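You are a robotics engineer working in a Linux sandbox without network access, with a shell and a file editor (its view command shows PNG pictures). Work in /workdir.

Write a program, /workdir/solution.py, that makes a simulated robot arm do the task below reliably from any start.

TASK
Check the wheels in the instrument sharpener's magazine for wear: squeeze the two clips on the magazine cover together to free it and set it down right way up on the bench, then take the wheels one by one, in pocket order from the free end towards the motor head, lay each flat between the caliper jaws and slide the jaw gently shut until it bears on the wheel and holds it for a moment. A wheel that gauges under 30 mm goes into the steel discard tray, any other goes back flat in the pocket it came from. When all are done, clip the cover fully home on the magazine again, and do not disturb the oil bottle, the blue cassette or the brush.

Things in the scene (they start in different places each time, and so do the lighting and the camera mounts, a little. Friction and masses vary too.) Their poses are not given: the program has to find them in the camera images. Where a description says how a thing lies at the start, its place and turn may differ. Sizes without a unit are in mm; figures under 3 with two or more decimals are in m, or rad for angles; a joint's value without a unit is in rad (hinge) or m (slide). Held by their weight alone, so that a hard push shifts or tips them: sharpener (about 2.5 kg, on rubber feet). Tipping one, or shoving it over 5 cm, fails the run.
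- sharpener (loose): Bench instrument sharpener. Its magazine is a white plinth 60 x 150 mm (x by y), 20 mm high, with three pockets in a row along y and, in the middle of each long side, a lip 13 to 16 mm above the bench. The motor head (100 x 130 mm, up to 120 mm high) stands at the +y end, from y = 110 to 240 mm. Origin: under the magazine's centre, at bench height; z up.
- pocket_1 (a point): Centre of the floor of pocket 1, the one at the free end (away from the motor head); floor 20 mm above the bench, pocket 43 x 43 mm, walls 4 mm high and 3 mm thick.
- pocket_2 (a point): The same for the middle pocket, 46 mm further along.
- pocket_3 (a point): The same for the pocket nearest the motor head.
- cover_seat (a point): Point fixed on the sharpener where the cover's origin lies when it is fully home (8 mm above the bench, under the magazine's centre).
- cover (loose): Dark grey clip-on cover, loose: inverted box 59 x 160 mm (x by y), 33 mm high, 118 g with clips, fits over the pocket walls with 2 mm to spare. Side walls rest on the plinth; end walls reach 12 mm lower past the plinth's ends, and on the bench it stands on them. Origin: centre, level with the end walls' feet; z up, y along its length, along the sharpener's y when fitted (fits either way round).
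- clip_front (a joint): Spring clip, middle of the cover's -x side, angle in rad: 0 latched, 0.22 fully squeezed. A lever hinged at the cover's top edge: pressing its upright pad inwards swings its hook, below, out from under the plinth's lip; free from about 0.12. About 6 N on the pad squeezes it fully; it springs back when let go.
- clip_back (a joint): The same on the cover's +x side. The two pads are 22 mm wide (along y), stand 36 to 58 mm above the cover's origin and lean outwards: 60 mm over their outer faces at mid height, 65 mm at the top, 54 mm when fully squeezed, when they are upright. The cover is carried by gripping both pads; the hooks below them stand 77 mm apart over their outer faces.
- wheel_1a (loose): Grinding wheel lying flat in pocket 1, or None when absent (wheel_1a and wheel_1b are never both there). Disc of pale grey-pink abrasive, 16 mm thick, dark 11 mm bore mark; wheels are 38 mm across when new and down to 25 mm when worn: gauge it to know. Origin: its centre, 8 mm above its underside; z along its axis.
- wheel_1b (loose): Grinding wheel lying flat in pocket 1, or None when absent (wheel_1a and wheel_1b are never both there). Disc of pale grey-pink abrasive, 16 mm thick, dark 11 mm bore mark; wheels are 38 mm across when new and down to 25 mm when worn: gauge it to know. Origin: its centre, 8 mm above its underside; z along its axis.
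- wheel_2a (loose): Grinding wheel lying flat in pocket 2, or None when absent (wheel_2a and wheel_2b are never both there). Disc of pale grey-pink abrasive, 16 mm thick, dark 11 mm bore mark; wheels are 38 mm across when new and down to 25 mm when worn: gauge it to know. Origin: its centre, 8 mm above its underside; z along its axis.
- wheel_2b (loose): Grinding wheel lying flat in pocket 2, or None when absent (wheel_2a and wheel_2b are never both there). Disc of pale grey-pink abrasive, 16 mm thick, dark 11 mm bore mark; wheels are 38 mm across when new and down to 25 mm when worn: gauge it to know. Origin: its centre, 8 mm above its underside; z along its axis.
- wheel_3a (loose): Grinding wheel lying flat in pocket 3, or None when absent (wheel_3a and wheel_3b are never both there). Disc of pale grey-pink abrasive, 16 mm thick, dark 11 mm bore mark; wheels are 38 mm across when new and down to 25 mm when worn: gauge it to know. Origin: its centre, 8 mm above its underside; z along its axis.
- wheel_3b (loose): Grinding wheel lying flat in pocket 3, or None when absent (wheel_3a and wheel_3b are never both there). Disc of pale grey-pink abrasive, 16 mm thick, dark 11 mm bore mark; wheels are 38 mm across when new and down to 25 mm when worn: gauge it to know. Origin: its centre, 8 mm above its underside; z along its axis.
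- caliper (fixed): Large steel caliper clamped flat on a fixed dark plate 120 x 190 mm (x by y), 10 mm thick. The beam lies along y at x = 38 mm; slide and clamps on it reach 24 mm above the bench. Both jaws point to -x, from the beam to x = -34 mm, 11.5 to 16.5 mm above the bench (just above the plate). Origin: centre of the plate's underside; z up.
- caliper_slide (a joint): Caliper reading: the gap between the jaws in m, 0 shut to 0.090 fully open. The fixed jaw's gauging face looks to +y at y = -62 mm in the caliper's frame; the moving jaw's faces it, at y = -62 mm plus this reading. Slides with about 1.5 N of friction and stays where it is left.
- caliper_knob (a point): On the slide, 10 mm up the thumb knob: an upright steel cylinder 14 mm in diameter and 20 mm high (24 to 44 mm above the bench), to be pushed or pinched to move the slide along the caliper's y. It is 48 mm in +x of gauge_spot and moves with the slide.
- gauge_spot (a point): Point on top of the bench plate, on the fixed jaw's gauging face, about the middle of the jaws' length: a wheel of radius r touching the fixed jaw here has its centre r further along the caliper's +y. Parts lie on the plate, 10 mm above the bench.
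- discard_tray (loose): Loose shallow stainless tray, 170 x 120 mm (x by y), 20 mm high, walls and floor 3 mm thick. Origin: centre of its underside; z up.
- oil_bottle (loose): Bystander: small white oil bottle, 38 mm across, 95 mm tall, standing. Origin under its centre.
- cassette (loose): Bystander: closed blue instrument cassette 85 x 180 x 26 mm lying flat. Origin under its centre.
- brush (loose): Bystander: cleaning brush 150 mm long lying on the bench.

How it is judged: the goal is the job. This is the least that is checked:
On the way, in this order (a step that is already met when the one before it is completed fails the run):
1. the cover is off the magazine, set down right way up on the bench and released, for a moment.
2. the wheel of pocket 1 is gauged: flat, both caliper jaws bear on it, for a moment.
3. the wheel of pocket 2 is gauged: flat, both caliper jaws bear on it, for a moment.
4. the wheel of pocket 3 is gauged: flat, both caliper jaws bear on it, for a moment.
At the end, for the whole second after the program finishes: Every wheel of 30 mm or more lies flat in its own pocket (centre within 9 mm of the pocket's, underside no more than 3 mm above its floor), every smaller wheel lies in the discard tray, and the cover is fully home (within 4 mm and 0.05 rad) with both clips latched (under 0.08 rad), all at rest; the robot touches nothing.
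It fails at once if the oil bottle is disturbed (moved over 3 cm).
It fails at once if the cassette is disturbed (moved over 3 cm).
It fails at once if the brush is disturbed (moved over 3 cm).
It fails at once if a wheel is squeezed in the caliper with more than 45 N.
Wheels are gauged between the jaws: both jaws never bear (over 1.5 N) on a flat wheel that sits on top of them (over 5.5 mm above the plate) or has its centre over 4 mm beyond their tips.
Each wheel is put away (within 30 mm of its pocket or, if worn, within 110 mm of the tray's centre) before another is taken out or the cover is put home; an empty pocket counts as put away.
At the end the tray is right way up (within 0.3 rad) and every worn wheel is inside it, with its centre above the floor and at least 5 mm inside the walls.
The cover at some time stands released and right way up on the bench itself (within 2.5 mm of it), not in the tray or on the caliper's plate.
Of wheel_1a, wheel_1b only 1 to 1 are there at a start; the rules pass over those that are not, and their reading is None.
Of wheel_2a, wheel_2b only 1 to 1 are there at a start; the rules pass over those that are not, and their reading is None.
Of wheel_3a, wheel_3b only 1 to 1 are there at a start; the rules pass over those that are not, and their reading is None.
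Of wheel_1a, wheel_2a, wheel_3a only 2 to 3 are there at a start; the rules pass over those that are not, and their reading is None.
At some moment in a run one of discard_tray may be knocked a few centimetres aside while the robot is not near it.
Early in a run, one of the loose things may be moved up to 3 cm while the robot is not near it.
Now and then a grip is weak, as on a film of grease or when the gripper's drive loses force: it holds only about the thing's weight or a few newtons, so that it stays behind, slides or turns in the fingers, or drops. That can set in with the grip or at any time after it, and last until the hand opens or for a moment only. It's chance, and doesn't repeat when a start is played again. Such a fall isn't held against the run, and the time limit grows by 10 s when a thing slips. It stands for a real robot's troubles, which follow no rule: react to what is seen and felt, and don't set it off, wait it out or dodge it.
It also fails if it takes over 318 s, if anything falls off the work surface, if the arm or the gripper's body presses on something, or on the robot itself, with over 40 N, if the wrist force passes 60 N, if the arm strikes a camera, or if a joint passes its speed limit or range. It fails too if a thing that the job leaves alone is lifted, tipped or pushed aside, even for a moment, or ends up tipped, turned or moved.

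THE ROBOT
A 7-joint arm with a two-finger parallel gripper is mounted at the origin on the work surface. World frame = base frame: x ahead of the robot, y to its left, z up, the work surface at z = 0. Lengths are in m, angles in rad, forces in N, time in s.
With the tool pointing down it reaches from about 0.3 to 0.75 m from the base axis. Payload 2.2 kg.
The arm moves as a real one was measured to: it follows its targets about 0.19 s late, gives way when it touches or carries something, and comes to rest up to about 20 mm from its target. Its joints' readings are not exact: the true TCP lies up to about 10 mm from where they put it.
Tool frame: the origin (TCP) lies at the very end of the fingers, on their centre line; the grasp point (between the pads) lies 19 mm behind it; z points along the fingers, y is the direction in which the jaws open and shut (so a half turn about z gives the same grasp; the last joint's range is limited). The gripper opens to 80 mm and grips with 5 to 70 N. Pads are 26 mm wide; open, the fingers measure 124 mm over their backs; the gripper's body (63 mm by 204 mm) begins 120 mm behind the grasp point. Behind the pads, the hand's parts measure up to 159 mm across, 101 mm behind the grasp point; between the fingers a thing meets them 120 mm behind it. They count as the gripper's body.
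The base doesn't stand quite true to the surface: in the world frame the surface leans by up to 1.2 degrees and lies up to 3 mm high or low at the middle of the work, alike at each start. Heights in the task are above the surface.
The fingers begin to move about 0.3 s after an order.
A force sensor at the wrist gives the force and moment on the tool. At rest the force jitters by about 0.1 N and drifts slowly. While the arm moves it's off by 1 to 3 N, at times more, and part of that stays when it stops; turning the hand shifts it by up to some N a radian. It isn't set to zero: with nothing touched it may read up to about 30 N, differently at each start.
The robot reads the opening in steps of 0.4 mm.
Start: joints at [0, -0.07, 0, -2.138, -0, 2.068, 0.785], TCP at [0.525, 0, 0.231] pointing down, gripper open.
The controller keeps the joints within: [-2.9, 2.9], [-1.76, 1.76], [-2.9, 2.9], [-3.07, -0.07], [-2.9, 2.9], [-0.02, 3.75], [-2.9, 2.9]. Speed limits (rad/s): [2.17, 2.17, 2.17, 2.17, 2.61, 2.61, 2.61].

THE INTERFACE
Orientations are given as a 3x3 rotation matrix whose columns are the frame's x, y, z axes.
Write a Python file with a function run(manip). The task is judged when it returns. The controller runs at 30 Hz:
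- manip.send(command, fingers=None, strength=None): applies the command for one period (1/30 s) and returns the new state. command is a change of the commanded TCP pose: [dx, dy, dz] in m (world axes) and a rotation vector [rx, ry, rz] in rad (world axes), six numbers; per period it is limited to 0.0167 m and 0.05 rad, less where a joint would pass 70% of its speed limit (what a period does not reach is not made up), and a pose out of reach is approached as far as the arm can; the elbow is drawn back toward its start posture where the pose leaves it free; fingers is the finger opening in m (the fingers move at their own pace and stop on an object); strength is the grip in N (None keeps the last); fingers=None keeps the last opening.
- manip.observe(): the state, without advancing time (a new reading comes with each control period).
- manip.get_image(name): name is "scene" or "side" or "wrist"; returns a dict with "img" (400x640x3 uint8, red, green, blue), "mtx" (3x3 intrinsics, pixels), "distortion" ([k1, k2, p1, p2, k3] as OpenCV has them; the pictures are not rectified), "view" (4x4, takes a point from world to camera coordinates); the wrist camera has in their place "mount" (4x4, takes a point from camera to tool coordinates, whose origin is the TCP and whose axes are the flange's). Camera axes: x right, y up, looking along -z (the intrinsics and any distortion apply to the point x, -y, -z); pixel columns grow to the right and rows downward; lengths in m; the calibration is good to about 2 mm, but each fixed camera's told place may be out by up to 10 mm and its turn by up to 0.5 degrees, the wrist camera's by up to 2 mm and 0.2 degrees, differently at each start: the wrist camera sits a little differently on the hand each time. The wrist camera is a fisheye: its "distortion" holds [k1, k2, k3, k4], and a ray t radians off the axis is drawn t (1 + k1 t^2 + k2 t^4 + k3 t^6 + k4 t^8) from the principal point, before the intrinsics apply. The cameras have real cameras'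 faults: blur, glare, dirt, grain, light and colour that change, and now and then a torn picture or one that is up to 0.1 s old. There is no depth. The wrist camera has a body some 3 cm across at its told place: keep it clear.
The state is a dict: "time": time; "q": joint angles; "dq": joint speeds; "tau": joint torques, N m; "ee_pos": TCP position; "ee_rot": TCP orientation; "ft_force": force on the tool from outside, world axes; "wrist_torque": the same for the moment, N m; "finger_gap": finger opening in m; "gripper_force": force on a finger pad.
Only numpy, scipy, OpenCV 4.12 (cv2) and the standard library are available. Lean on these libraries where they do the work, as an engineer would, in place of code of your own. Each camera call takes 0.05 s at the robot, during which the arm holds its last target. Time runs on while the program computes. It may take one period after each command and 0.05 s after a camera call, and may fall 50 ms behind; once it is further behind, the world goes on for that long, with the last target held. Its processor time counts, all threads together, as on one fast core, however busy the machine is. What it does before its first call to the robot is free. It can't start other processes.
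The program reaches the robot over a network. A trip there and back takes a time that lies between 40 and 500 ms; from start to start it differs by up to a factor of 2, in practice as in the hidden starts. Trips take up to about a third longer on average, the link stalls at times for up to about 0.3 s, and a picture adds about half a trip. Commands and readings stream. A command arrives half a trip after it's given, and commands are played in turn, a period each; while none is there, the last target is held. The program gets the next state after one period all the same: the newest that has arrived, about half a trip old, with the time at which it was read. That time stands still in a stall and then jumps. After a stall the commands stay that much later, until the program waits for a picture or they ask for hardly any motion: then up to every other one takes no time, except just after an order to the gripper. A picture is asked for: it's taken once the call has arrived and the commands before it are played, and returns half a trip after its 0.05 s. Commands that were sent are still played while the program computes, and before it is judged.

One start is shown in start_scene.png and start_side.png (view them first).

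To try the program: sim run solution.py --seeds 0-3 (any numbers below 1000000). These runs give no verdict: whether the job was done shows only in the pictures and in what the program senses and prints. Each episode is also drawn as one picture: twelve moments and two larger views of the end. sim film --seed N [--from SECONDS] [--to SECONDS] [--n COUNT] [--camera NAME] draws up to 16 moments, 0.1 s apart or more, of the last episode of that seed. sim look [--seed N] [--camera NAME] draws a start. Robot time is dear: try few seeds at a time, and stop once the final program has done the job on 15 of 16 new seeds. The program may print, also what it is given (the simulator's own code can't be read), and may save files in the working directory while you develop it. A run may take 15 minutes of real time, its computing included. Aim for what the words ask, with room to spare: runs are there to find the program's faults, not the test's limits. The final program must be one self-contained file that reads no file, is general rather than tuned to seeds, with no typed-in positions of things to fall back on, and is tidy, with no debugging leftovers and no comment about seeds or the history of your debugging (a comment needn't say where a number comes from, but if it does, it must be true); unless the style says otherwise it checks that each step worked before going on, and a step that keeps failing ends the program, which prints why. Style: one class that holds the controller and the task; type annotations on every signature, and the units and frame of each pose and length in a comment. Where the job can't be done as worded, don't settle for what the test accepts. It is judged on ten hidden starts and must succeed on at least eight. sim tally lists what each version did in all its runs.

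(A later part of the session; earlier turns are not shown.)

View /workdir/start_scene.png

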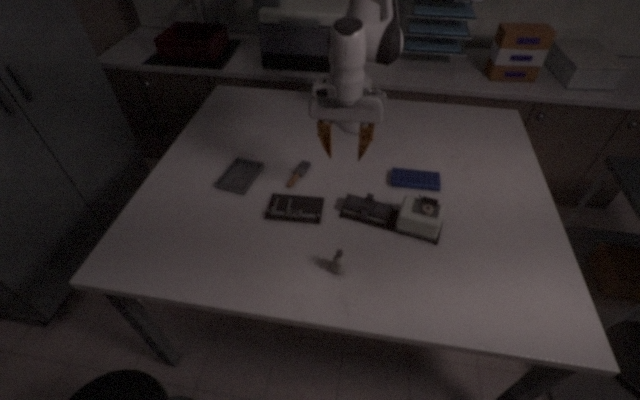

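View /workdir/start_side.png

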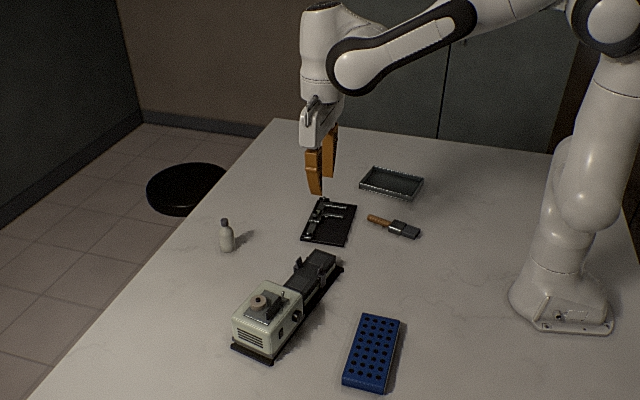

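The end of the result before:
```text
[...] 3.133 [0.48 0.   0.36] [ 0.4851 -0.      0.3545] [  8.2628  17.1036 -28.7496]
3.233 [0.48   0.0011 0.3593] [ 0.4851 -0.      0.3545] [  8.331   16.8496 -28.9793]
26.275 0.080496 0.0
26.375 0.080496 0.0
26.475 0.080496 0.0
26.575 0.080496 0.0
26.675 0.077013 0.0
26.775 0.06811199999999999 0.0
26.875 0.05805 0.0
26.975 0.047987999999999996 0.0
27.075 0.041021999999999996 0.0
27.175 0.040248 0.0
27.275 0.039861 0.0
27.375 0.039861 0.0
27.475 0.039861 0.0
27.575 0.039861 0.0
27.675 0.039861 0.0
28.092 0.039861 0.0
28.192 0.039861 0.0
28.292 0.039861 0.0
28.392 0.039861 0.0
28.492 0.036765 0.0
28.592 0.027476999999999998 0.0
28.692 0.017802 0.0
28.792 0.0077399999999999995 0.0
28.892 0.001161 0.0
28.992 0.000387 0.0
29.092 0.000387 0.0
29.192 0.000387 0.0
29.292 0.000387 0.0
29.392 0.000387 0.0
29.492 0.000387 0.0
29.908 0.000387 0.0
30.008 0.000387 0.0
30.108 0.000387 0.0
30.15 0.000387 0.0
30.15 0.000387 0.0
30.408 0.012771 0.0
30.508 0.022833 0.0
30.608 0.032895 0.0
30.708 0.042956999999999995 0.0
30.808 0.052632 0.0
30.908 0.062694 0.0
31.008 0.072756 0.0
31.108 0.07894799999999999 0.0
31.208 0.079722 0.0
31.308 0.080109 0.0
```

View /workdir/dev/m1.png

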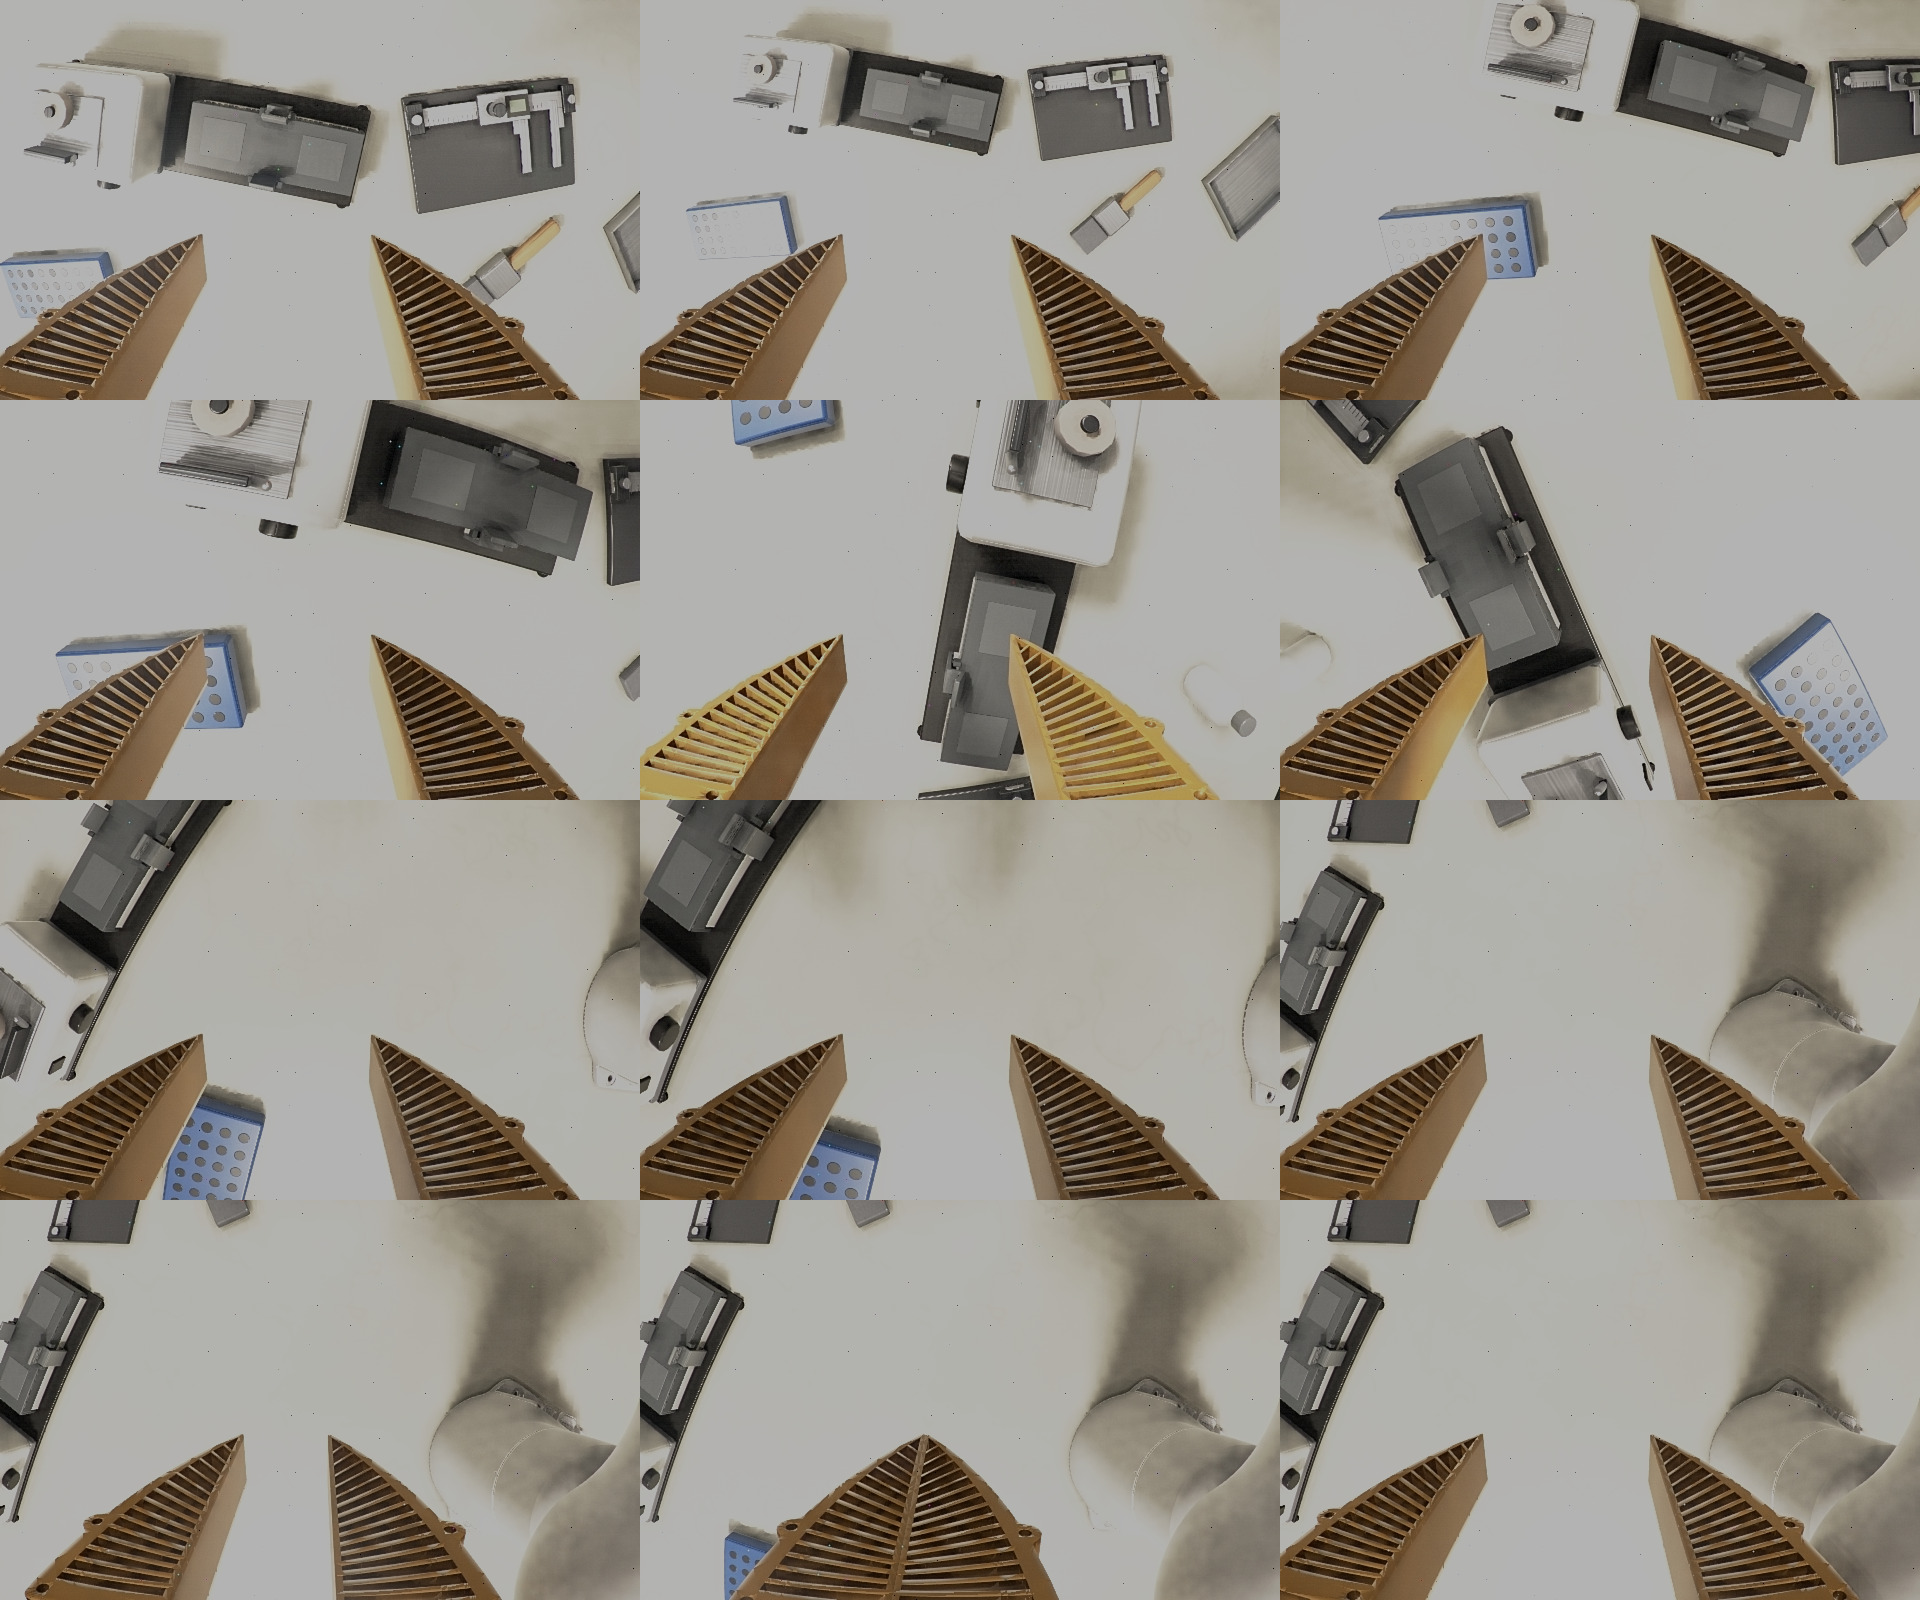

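```bash
cd /workdir; cat > dev/common.py <<'E'
import numpy as np, cv2, pickle
from scipy.spatial.transform import Rotation as Rot
np.set_printoptions(precision=4,suppress=True,linewidth=200)
DH=[(0,0.333,0),(0,0,-np.pi/2),(0,0.316,np.pi/2),(0.0825,0,np.pi/2),(-0.0825,0.384,-np.pi/2),(0,0,np.pi/2),(0.088,0,np.pi/2)]
def fk(q,L=0.107+0.2):
    T=np.eye(4);Z=[];P=[]
    for (a,d,al),t in zip(DH,q):
        ca,sa,c,s=np.cos(al),np.sin(al),np.cos(t),np.sin(t)
        T=T@np.array([[c,-s,0,a],[s*ca,c*ca,-sa,-d*sa],[s*sa,c*sa,ca,d*ca],[0,0,0,1]])
        Z.append(T[:3,2]);P.append(T[:3,3])
    E=np.eye(4);E[2,3]=L;E[:3,:3]=Rot.from_euler('z',-np.pi/4).as_matrix()
    T=T@E;Z=np.array(Z);P=np.array(P)
    return T,np.vstack([np.cross(Z,T[:3,3]-P).T,Z.T])
def camT(im,s):
    T=np.eye(4);T[:3,:3]=s['ee_rot'];T[:3,3]=s['ee_pos']
    return T@im['mount']@np.diag([1,-1,-1,1.])
def proj(im,C,P):
    p=(P-C[:3,3])@C[:3,:3]
    r=np.hypot(p[...,0],p[...,1]);t=np.arctan2(r,p[...,2]);k=im['distortion']
    d=t*(1+k[0]*t**2+k[1]*t**4)/np.maximum(r,1e-9);K=im['mtx']
    return np.stack([K[0,0]*d*p[...,0]+K[0,2],K[1,1]*d*p[...,1]+K[1,2]],-1)
def topdown(im,C,x0,y0,yaw,z,hx,hy,res):
    # image: right = local +y, down = local +x
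    xs=np.arange(-hx,hx,res);ys=np.arange(-hy,hy,res)
    X,Y=np.meshgrid(xs,ys,indexing='ij');c,s=np.cos(yaw),np.sin(yaw)
    P=np.stack([x0+c*X-s*Y,y0+s*X+c*Y,np.full_like(X,z)],-1)
    uv=proj(im,C,P).astype(np.float32)
    return cv2.remap(im['img'][...,::-1].copy(),uv[...,0],uv[...,1],cv2.INTER_CUBIC)
E
python3 -c "
import sys; sys.path.insert(0,'dev')
from common import *
out,log=pickle.load(open('dev/probe1.pkl','rb'))
for i in (0,100,300):
  s=log[i][0];T,J=fk(s['q']);print(T[:3,3],s['ee_pos'],T[:3,:3].T@(s['ee_pos']-T[:3,3]),Rot.from_matrix(T[:3,:3].T@s['ee_rot']).as_rotvec())
for s,cp,cR in log[0:340:6]:
  T,J=fk(s['q'],0.107+0.2104)
  e=np.r_[cp-s['ee_pos'],Rot.from_matrix(cR@s['ee_rot'].T).as_rotvec()]
  print(round(s['time'],2),(np.linalg.pinv(J)@e*1000).round(1),(s['dq']*1000).round(0),s['tau'].round(2))
im,s=out[3][1:]
cv2.imwrite('dev/m1.png',topdown(im,camT(im,s),0.5,0,0,0.008,0.35,0.5,0.0007))
"; python3 -c "import matplotlib; print(matplotlib.__version__)"
```

View /workdir/dev/m1.png

```text
[ 0.5249 -0.      0.2348] [ 0.5249 -0.      0.2295] [-0.     -0.      0.0053] [ 0.     -0.      0.0004]
[0.4791 0.0536 0.3336] [0.479  0.0536 0.3283] [-0.     -0.      0.0053] [ 0.     -0.      0.0004]
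[0.5117 0.1023 0.1541] [0.5117 0.1023 0.1488] [ 0.     -0.      0.0053] [0.     0.     0.0004]
0.47 [ 0. -0.  0.  0. -0. -0.  0.] [-2.  1.  0.  2. -2. -0. -0.] [ -0.17 -28.23  -0.25  22.89   0.56   2.39  -0.1 ]
0.67 [ 0.  -7.3  0.   1.7  0.  -8.9  0. ] [ 0. -1.  1.  2. -2.  1. -1.] [ -0.23 -28.35  -0.18  23.08   0.68   2.41  -0.16]
0.87 [  0.  -37.1   0.    8.4  -0.  -45.    0. ] [ 0.  0.  0.  1. -3. -1.  0.] [ -0.1  -30.11  -0.23  24.02   0.57   2.25  -0.11]
1.07 [   0.   -80.3    0.    20.5   -0.  -105.    -0. ] [  -3. -101.   -1.   32.   -2. -113.    1.] [ -0.17 -32.08  -0.4   25.57   0.59   1.48  -0.12]
1.27 [   0.   -96.2    0.    30.8   -0.  -130.2    0. ] [  -1. -248.   -2.  124.   -3. -368.    3.] [ -0.13 -30.43  -0.37  25.32   0.68   1.65  -0.15]
1.47 [   0.   -75.5    0.    40.6    0.  -121.5   -0. ] [   1. -286.    1.  155.    0. -415.    1.] [ -0.02 -27.01  -0.3   24.6    0.63   1.51  -0.05]
1.67 [ -0.  -40.2  -0.   41.1   0.  -91.2   0. ] [   1. -211.    2.  146.    3. -331.   -1.] [ -0.06 -24.31  -0.35  24.31   0.62   1.47  -0.17]
1.87 [ -0.  -11.5  -0.   28.4  -0.  -54.1   0. ] [   2. -101.   -1.   94.   -0. -177.   -0.] [ -0.17 -22.99  -0.32  24.23   0.66   1.54  -0.09]
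2.07 [ -0.   -0.5  -0.   18.2   0.  -34.9   0. ] [ -1.  -9.   0.  22.   1. -30.  -1.] [ -0.09 -23.06  -0.48  24.43   0.72   1.52  -0.15]
2.27 [ -0.   -0.4  -0.   17.3   0.  -33.4  -0. ] [ 0.  2.  1. -1. -0. -1.  0.] [ -0.14 -23.27  -0.49  24.7    0.62   1.62  -0.13]
2.47 [ -0.   -0.4   0.   17.3  -0.  -33.2   0. ] [-0.  0.  0.  1. -0.  0. -1.] [ -0.04 -23.34  -0.43  24.65   0.69   1.57  -0.09]
2.67 [  0.   -0.4   0.   17.3   0.  -33.2   0. ] [ 1.  0.  1. -0. -0.  1.  1.] [ -0.12 -23.3   -0.39  24.65   0.74   1.62  -0.06]
2.87 [  0.   -0.4   0.   17.3   0.  -33.2   0. ] [ 0. -1. -2. -1. -0. -2. -2.] [ -0.09 -23.43  -0.44  24.69   0.58   1.61  -0.13]
3.23 [  0.8  -0.4   1.3  15.6   0.3 -31.5   2. ] [-1. -0.  1. -1.  0.  2. -1.] [ -0.14 -23.31  -0.53  24.76   0.73   1.49  -0.11]
3.43 [ 10.3  -0.7  16.2  -4.5   3.8 -11.8  25.2] [-2. -1.  0. -1.  1.  2. -1.] [  0.61 -23.01   0.33  24.33   0.76   1.48  -0.1 ]
3.63 [ 28.6  -0.4  46.4 -49.7  12.8  34.9  79.5] [ 38.   2.  83. -33.   1.   0.  41.] [  1.71 -21.45   1.49  22.42   1.31   2.09   0.56]
3.83 [ 42.8   9.2  67.  -81.8  25.7  94.6 118.4] [ 150.   41.  201. -171.   24.  149.  317.] [  1.6  -21.02   1.08  22.32   1.54   3.29   0.44]
4.03 [ 44.6  29.8  68.  -67.9  27.2 105.3 122.8] [ 216.  131.  244. -219.   35.  347.  430.] [  0.62 -22.1   -0.29  22.88   1.48   3.13   0.34]
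4.23 [ 34.8  42.6  51.6 -33.1  21.3  84.7 100.5] [ 222.  197.  206. -136.   10.  329.  413.] [ -0.19 -23.82  -1.25  23.42   1.42   3.16   0.39]
4.43 [17.9 30.9 25.7 -9.5 15.1 52.  61.2] [181. 194. 107. -36.   0. 213. 282.] [ -0.58 -25.5   -1.63  23.5    1.42   3.19   0.42]
4.63 [ 3.8  5.9  5.6 -5.2 11.5 26.1 27.8] [102.  97.   2.   2.  -1.  84. 106.] [ -0.56 -26.63  -1.53  23.51   1.13   3.22   0.46]
4.83 [ 0.1 -2.8  0.6 -5.1 10.7 19.2 18.9] [ 7. -2. -2. -2.  0.  1. 10.] [  0.23 -26.49  -1.83  23.38   1.12   3.24   0.47]
5.03 [ 0.2 -2.7  0.8 -5.1 10.2 18.9 18.8] [ 44.   0. -46.  -2.   1.  -1.   1.] [  0.54 -26.39  -1.77  23.39   1.05   3.2    0.51]
5.23 [ 0.4 -2.5  1.2 -5.2  8.8 19.  19.5] [ 53.   1. -52.  -4.   0.   0.   1.] [  0.48 -26.44  -1.68  23.38   1.06   3.23   0.49]
5.43 [ 0.3 -2.3  1.4 -5.2  7.4 19.  19.8] [ 50.  -0. -47.   0.  -1.  -1.   4.] [  0.52 -26.43  -1.68  23.34   0.93   3.2    0.49]
5.79 [ 0.2 -2.   1.6 -5.2  5.2 19.1 20.4] [ 38.   1. -33.  -1.  -1.  -0.   3.] [  0.38 -26.57  -1.65  23.24   0.89   3.1    0.35]
5.99 [  0.1   0.2   1.7 -10.5   4.5  26.6  20.7] [ 17.  -0. -18.  -0.  -1.   1.   5.] [  0.58 -26.49  -1.6   23.33   0.74   3.2    0.31]
6.19 [  0.3   8.8   2.4 -31.7   2.8  55.5  21.7] [ 39.   8. -39. -14.   1.  36.   1.] [  0.46 -25.56  -1.6   22.28   0.73   3.14   0.4 ]
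6.39 [  0.4  20.8   3.1 -54.6   0.2  87.   23. ] [  35.   54.  -30. -116.    3.  179.    5.] [  0.57 -25.39  -1.52  21.99   0.67   3.17   0.48]
6.59 [  0.5  30.2   3.4 -61.   -3.2 101.7  24.4] [  36.  114.  -32. -182.    2.  292.    6.] [  0.49 -26.1   -1.45  22.22   0.47   3.23   0.45]
6.79 [  0.6  32.4   3.2 -51.1  -6.9  94.8  25.9] [  31.  150.  -28. -177.   -2.  322.    4.] [  0.45 -27.34  -1.3   22.24   0.32   3.17   0.4 ]
6.99 [  0.9  23.8   2.6 -33.1  -9.8  70.1  27. ] [  30.  146.  -26. -129.    1.  260.    5.] [  0.48 -28.51  -1.11  22.07   0.16   3.36   0.4 ]
7.19 [  1.2   7.1   2.  -17.2 -11.1  39.9  27.3] [ 28.  93. -28. -58.  -3. 140.   0.] [  0.57 -29.33  -1.1   21.87   0.03   3.12   0.54]
7.39 [  1.4  -3.7   1.6 -10.9 -11.3  24.5  27.3] [ 26.  20. -26.  -7.  -1.  24.   2.] [  0.46 -29.23  -0.97  21.49   0.13   3.22   0.43]
7.59 [  1.4  -4.5   1.6 -10.8 -11.4  23.2  27.2] [ 25.   1. -23.   0.  -2.   2.   2.] [  0.53 -28.98  -1.04  21.23   0.11   3.24   0.54]
7.79 [  1.3  -4.5   1.5 -10.8 -11.5  23.1  27.1] [ 22.  -1. -22.  -1.  -2.  -1.   2.] [  0.44 -29.05  -1.01  21.12  -0.03   3.17   0.58]
7.99 [  1.3  -4.5   1.5 -10.8 -11.5  23.1  27.2] [ 18.   1. -20.   1.   2.   2.  -1.] [  0.46 -29.13  -0.9   21.25   0.     3.18   0.45]
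8.19 [  1.3  -4.5   1.5 -10.8 -11.6  23.1  27.2] [ 18.   0. -20.   0.   1.   0.  -0.] [  0.45 -29.06  -0.96  21.33   0.1    3.24   0.44]
8.55 [  1.2  -4.4   1.4 -10.7 -11.7  23.1  24.8] [ 5. -0. -6. -3.  4.  0.  0.] [  0.47 -29.15  -1.04  21.23  -0.03   3.27   0.39]
8.75 [ -0.2  -3.8  -0.2  -9.9 -12.1  22.7  -5.9] [ 16.  -4. -13.  -1.   2.   2.   1.] [  0.5  -29.09  -0.99  21.35   0.02   3.26   0.29]
8.95 [ -4.1  -2.3  -4.5  -8.  -10.   21.8 -90.3] [ 15.   1. -19.   1. -33.   1. -56.] [  0.54 -29.05  -1.05  21.41  -0.07   3.2   -0.48]
9.15 [  -8.9    0.3   -9.8   -4.7   -9.2   20.5 -183.4] [   0.    0.  -44.    1.   -1.   -0. -454.] [  0.09 -29.03  -1.23  21.45   0.02   3.3   -0.46]
9.35 [ -12.3    4.4  -13.6    0.4  -10.3   18.4 -261.9] [   0.    1.  -80.   -2.   -0.    5. -799.] [ -0.34 -28.89  -1.09  21.64   0.13   3.2   -0.45]
9.55 [ -15.2   10.   -16.8    7.3  -10.8   15.5 -319. ] [   -3.     2.   -96.     4.     0.     8. -1062.] [ -0.94 -28.91  -0.95  21.91   0.14   3.12  -0.43]
9.75 [ -17.2   16.6  -18.8   15.8  -10.6   12.1 -347.4] [  -46.     3.   -74.    -1.     0.    11. -1238.] [ -1.31 -28.67  -1.09  22.39   0.22   3.17  -0.42]
9.95 [ -16.7   22.5  -17.7   25.2  -10.     7.8 -340.9] [  -75.    12.   -58.     4.     1.     9. -1293.] [ -1.09 -28.87  -0.98  22.92   0.36   3.26  -0.47]
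10.15 [ -14.8   25.3  -14.5   29.9   -9.1    5.7 -301.8] [  -77.    29.   -44.    37.    -1.     0. -1214.] [ -0.98 -28.89  -0.76  22.94   0.32   3.1   -0.33]
10.35 [ -12.3   24.   -10.6   28.7   -7.8    4.5 -237.5] [  -70.    40.   -31.    44.     2.     0. -1012.] [ -0.85 -29.14  -0.74  22.86   0.42   2.96  -0.34]
10.55 [  -8.9   20.2   -6.7   25.2   -6.8    3.8 -158.7] [ -56.   34.  -11.   37.    1.   -1. -731.] [ -0.9  -29.51  -0.74  22.91   0.38   2.91  -0.38]
10.75 [ -5.3  16.1  -3.8  21.1  -6.2   3.7 -82.5] [ -35.   24.   -1.   24.   -1.   -1. -421.] [ -0.83 -29.79  -0.84  23.02   0.37   2.91  -0.41]
10.95 [ -2.8  13.2  -2.3  18.   -5.9   3.8 -30.9] [ -12.    7.   -0.    9.   -0.   -2. -154.] [ -0.87 -29.84  -0.66  22.99   0.37   2.85  -0.47]
11.15 [ -2.2  12.3  -2.   17.   -5.9   3.8 -15.7] [ -0.   2.  -1.   1.  -0.  -1. -26.] [ -0.99 -29.93  -0.47  23.04   0.21   2.94  -0.55]
11.35 [ -2.2  12.3  -2.   16.9  -5.8   3.8 -13.6] [-0. -0. -1.  0.  1. -3. -4.] [ -1.04 -29.86  -0.41  23.02   0.3    2.89  -0.5 ]
11.55 [ -1.9  12.3  -1.8  16.9  -5.8   3.8 -13. ] [-3.  1.  0.  3.  0.  1. -3.] [ -0.98 -29.83  -0.2   22.94   0.33   2.9   -0.46]
11.75 [ -1.6  12.3  -1.5  16.9  -5.9   3.8 -12.7] [-2.  3. -0. -1. -2. -0. -3.] [ -0.97 -29.85   0.01  23.03   0.26   2.9   -0.52]
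12.12 [ -1.2  12.3  -1.1  16.9  -5.9   3.8 -12.2] [-2.  2.  2.  1.  2.  1. -2.] [ -1.01 -29.81   0.19  23.02   0.2    2.84  -0.5 ]
12.32 [ -1.2  12.3  -0.9  16.9  -5.9   3.8 -17.7] [ 2. -0.  1.  0. -1. -0. -2.] [ -1.09 -29.77   0.2   23.02   0.34   2.82  -0.45]
Traceback (most recent call last):
  File "<string>", line 1, in <module>
    import matplotlib; print(matplotlib.__version__)
    ^^^^^^^^^^^^^^^^^
ModuleNotFoundError: No module named 'matplotlib'
```

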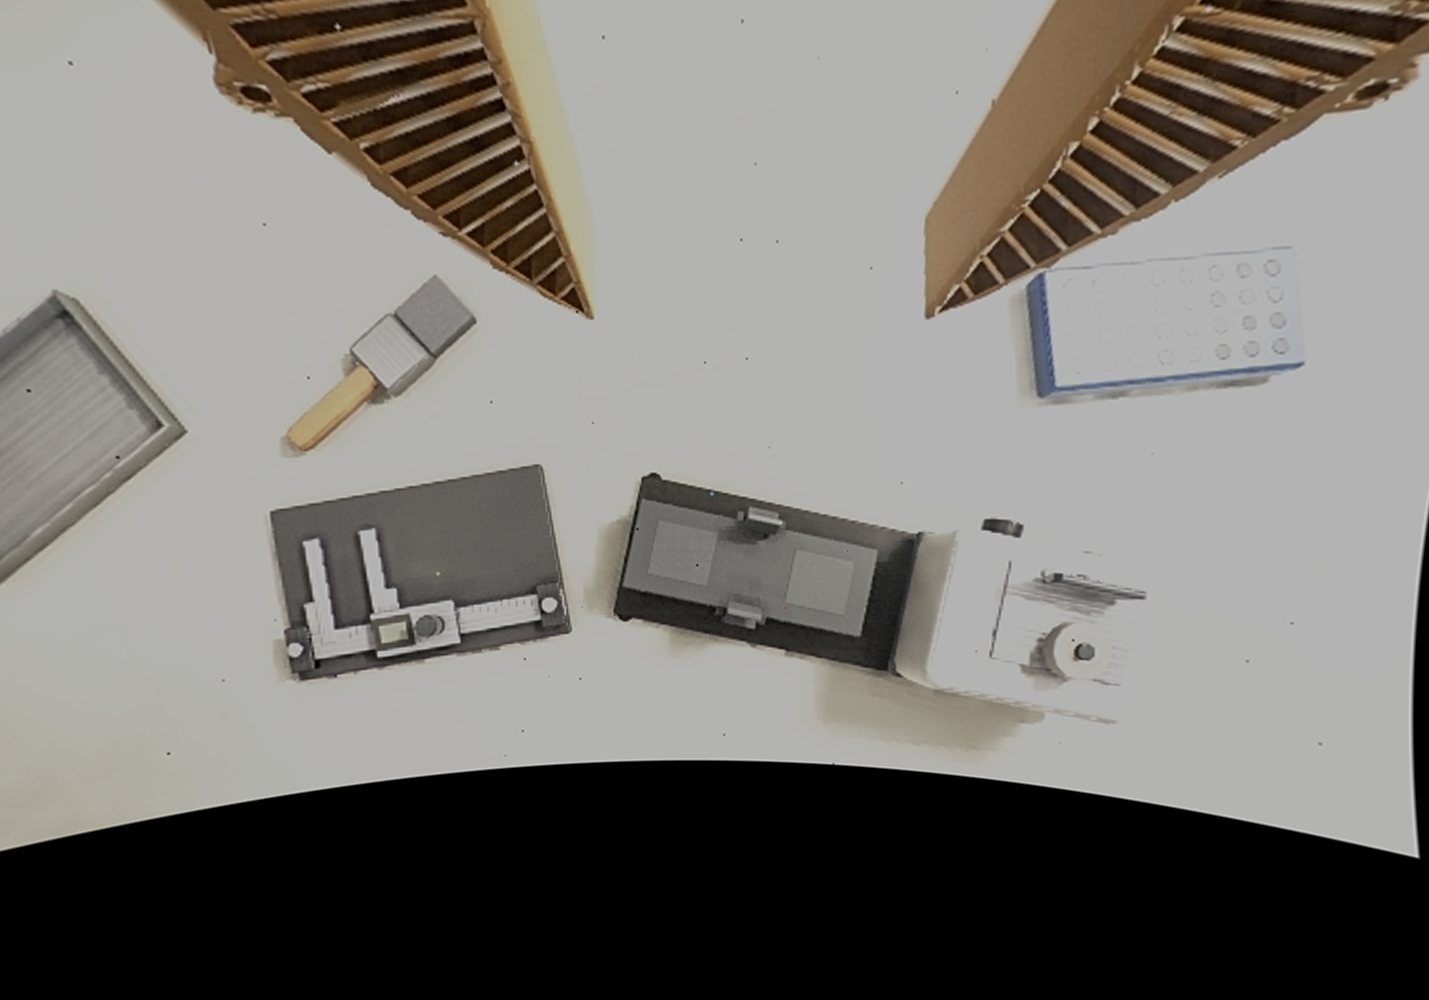

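```bash
cd /workdir; cat > dev/probe2.py <<'E'
import numpy as np, pickle, time
from scipy.spatial.transform import Rotation as Rot
def run(manip):
    s=manip.observe()
    np.set_printoptions(precision=4,suppress=True)
    out=[];log=[]
    c=np.r_[s['ee_pos'],0,0,0.]
    R0=np.array(s['ee_rot'])
    def R(c): return (Rot.from_euler('z',c[5])*Rot.from_rotvec([c[3],c[4],0])).as_matrix()@R0
    def step(n,**k):
        nonlocal c
        d=np.r_[n[:3]-c[:3],Rot.from_matrix(R(n)@R(c).T).as_rotvec()]
        s=manip.send(d,**k); c=n.copy(); log.append((dict(s),c[:3].copy(),R(c),d,len(out))); return s
    def move(p,yaw,T=1.5,wait=0.7,tilt=(0,0),lin=False):
        n=int(T*30);a=c.copy();b=np.r_[p,tilt,yaw]
        for i in range(1,n+1):
            t=i/n;u=t if lin else t*t*(3-2*t)
            s=step(a+(b-a)*u)
        for i in range(int(wait*30)): s=step(b)
        return s
    def snap(names=('wrist',)):
        for n in names:
            im=manip.get_image(n);s=manip.observe();out.append((n,im,dict(s)))
    h=np.pi/2
    move([0.548,0.022,0.16],h-0.21,2.5);snap()
    move([0.548,0.022,0.10],h-0.21,1);snap()
    move([0.535,-0.04,0.10],h-0.21,1);snap()
    move([0.47,0.03,0.10],-0.21,2.5);snap()
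    move([0.56,0.03,0.10],-0.21,1);snap()
    move([0.53,-0.2,0.10],0.17,2);snap()
    move([0.53,-0.2,0.06],0.17,1);snap()
    move([0.46,-0.2,0.06],0.17,1);snap()
    move([0.545,-0.25,0.07],h+0.17,2.5);snap()
    move([0.545,-0.30,0.07],h+0.17,1);snap()
    move([0.60,-0.25,0.07],h+0.17,1);snap()
    move([0.40,-0.46,0.12],0.6,2.5);snap()
    move([0.40,-0.46,0.12],-0.3,1.5);snap()
    move([0.40,0.02,0.08],h,3);snap()
    p=np.array([0.40,0.02,0.08])
    for ax in range(3):
        for sg in (1,-1,0):
            move(p+np.eye(3)[ax]*0.02*sg,h,1.5,0.5,lin=True)
    for ax in range(3):
        for sg in (1,-1,0):
            e=np.eye(3)[ax]*0.07*sg
            move(p,h+e[2],1.0,0.4,tilt=e[:2],lin=True)
    for i in range(30): step(c,fingers=0.0,strength=20)
    snap()
    s=move([0.40,0.02,0.025],h,1)
    f0=s['ft_force'].copy()
    for i in range(200):
        s=step(c-np.array([0,0,0.0004,0,0,0]))
        if s['ft_force'][2]-f0[2]>15: break
    s=move(c[:3],h,0.1,1);print(c,s['ee_pos'],s['ft_force']-f0);snap()
    move([0.40,0.02,0.05],h,2)
    pickle.dump((out,log),open('dev/probe2.pkl','wb'))
E
time sim run dev/probe2.py --seeds 0; python3 -c "
import cv2, numpy as np, pickle
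out,log=pickle.load(open('dev/probe2.pkl','rb'))
ims=[o[1]['img'][...,::-1] for o in out if o[0]=='wrist']
print(len(ims))
cv2.imwrite('dev/m1.png',np.vstack([np.hstack(ims[3*k:3*k+3]) for k in range(5)]))"
```

View /workdir/dev/m1.png

```text
seed 0: ran (78.16 s)
  peaks (forces smoothed over 0.04 s; joint_speed as a share of its limit): {'wrist_N': 18.15, 'joint_speed': 0.39}
  printed:
    [ 0.4     0.02   -0.019   0.      0.      1.5708] [ 0.3952  0.0198 -0.0001] [-6.0892 -0.2502 16.9972]
seed 0 drawn, picture: /workdir/pics/film_2_0.png
1 run
16

real	0m59.540s
user	0m0.028s
sys	0m0.003s
```

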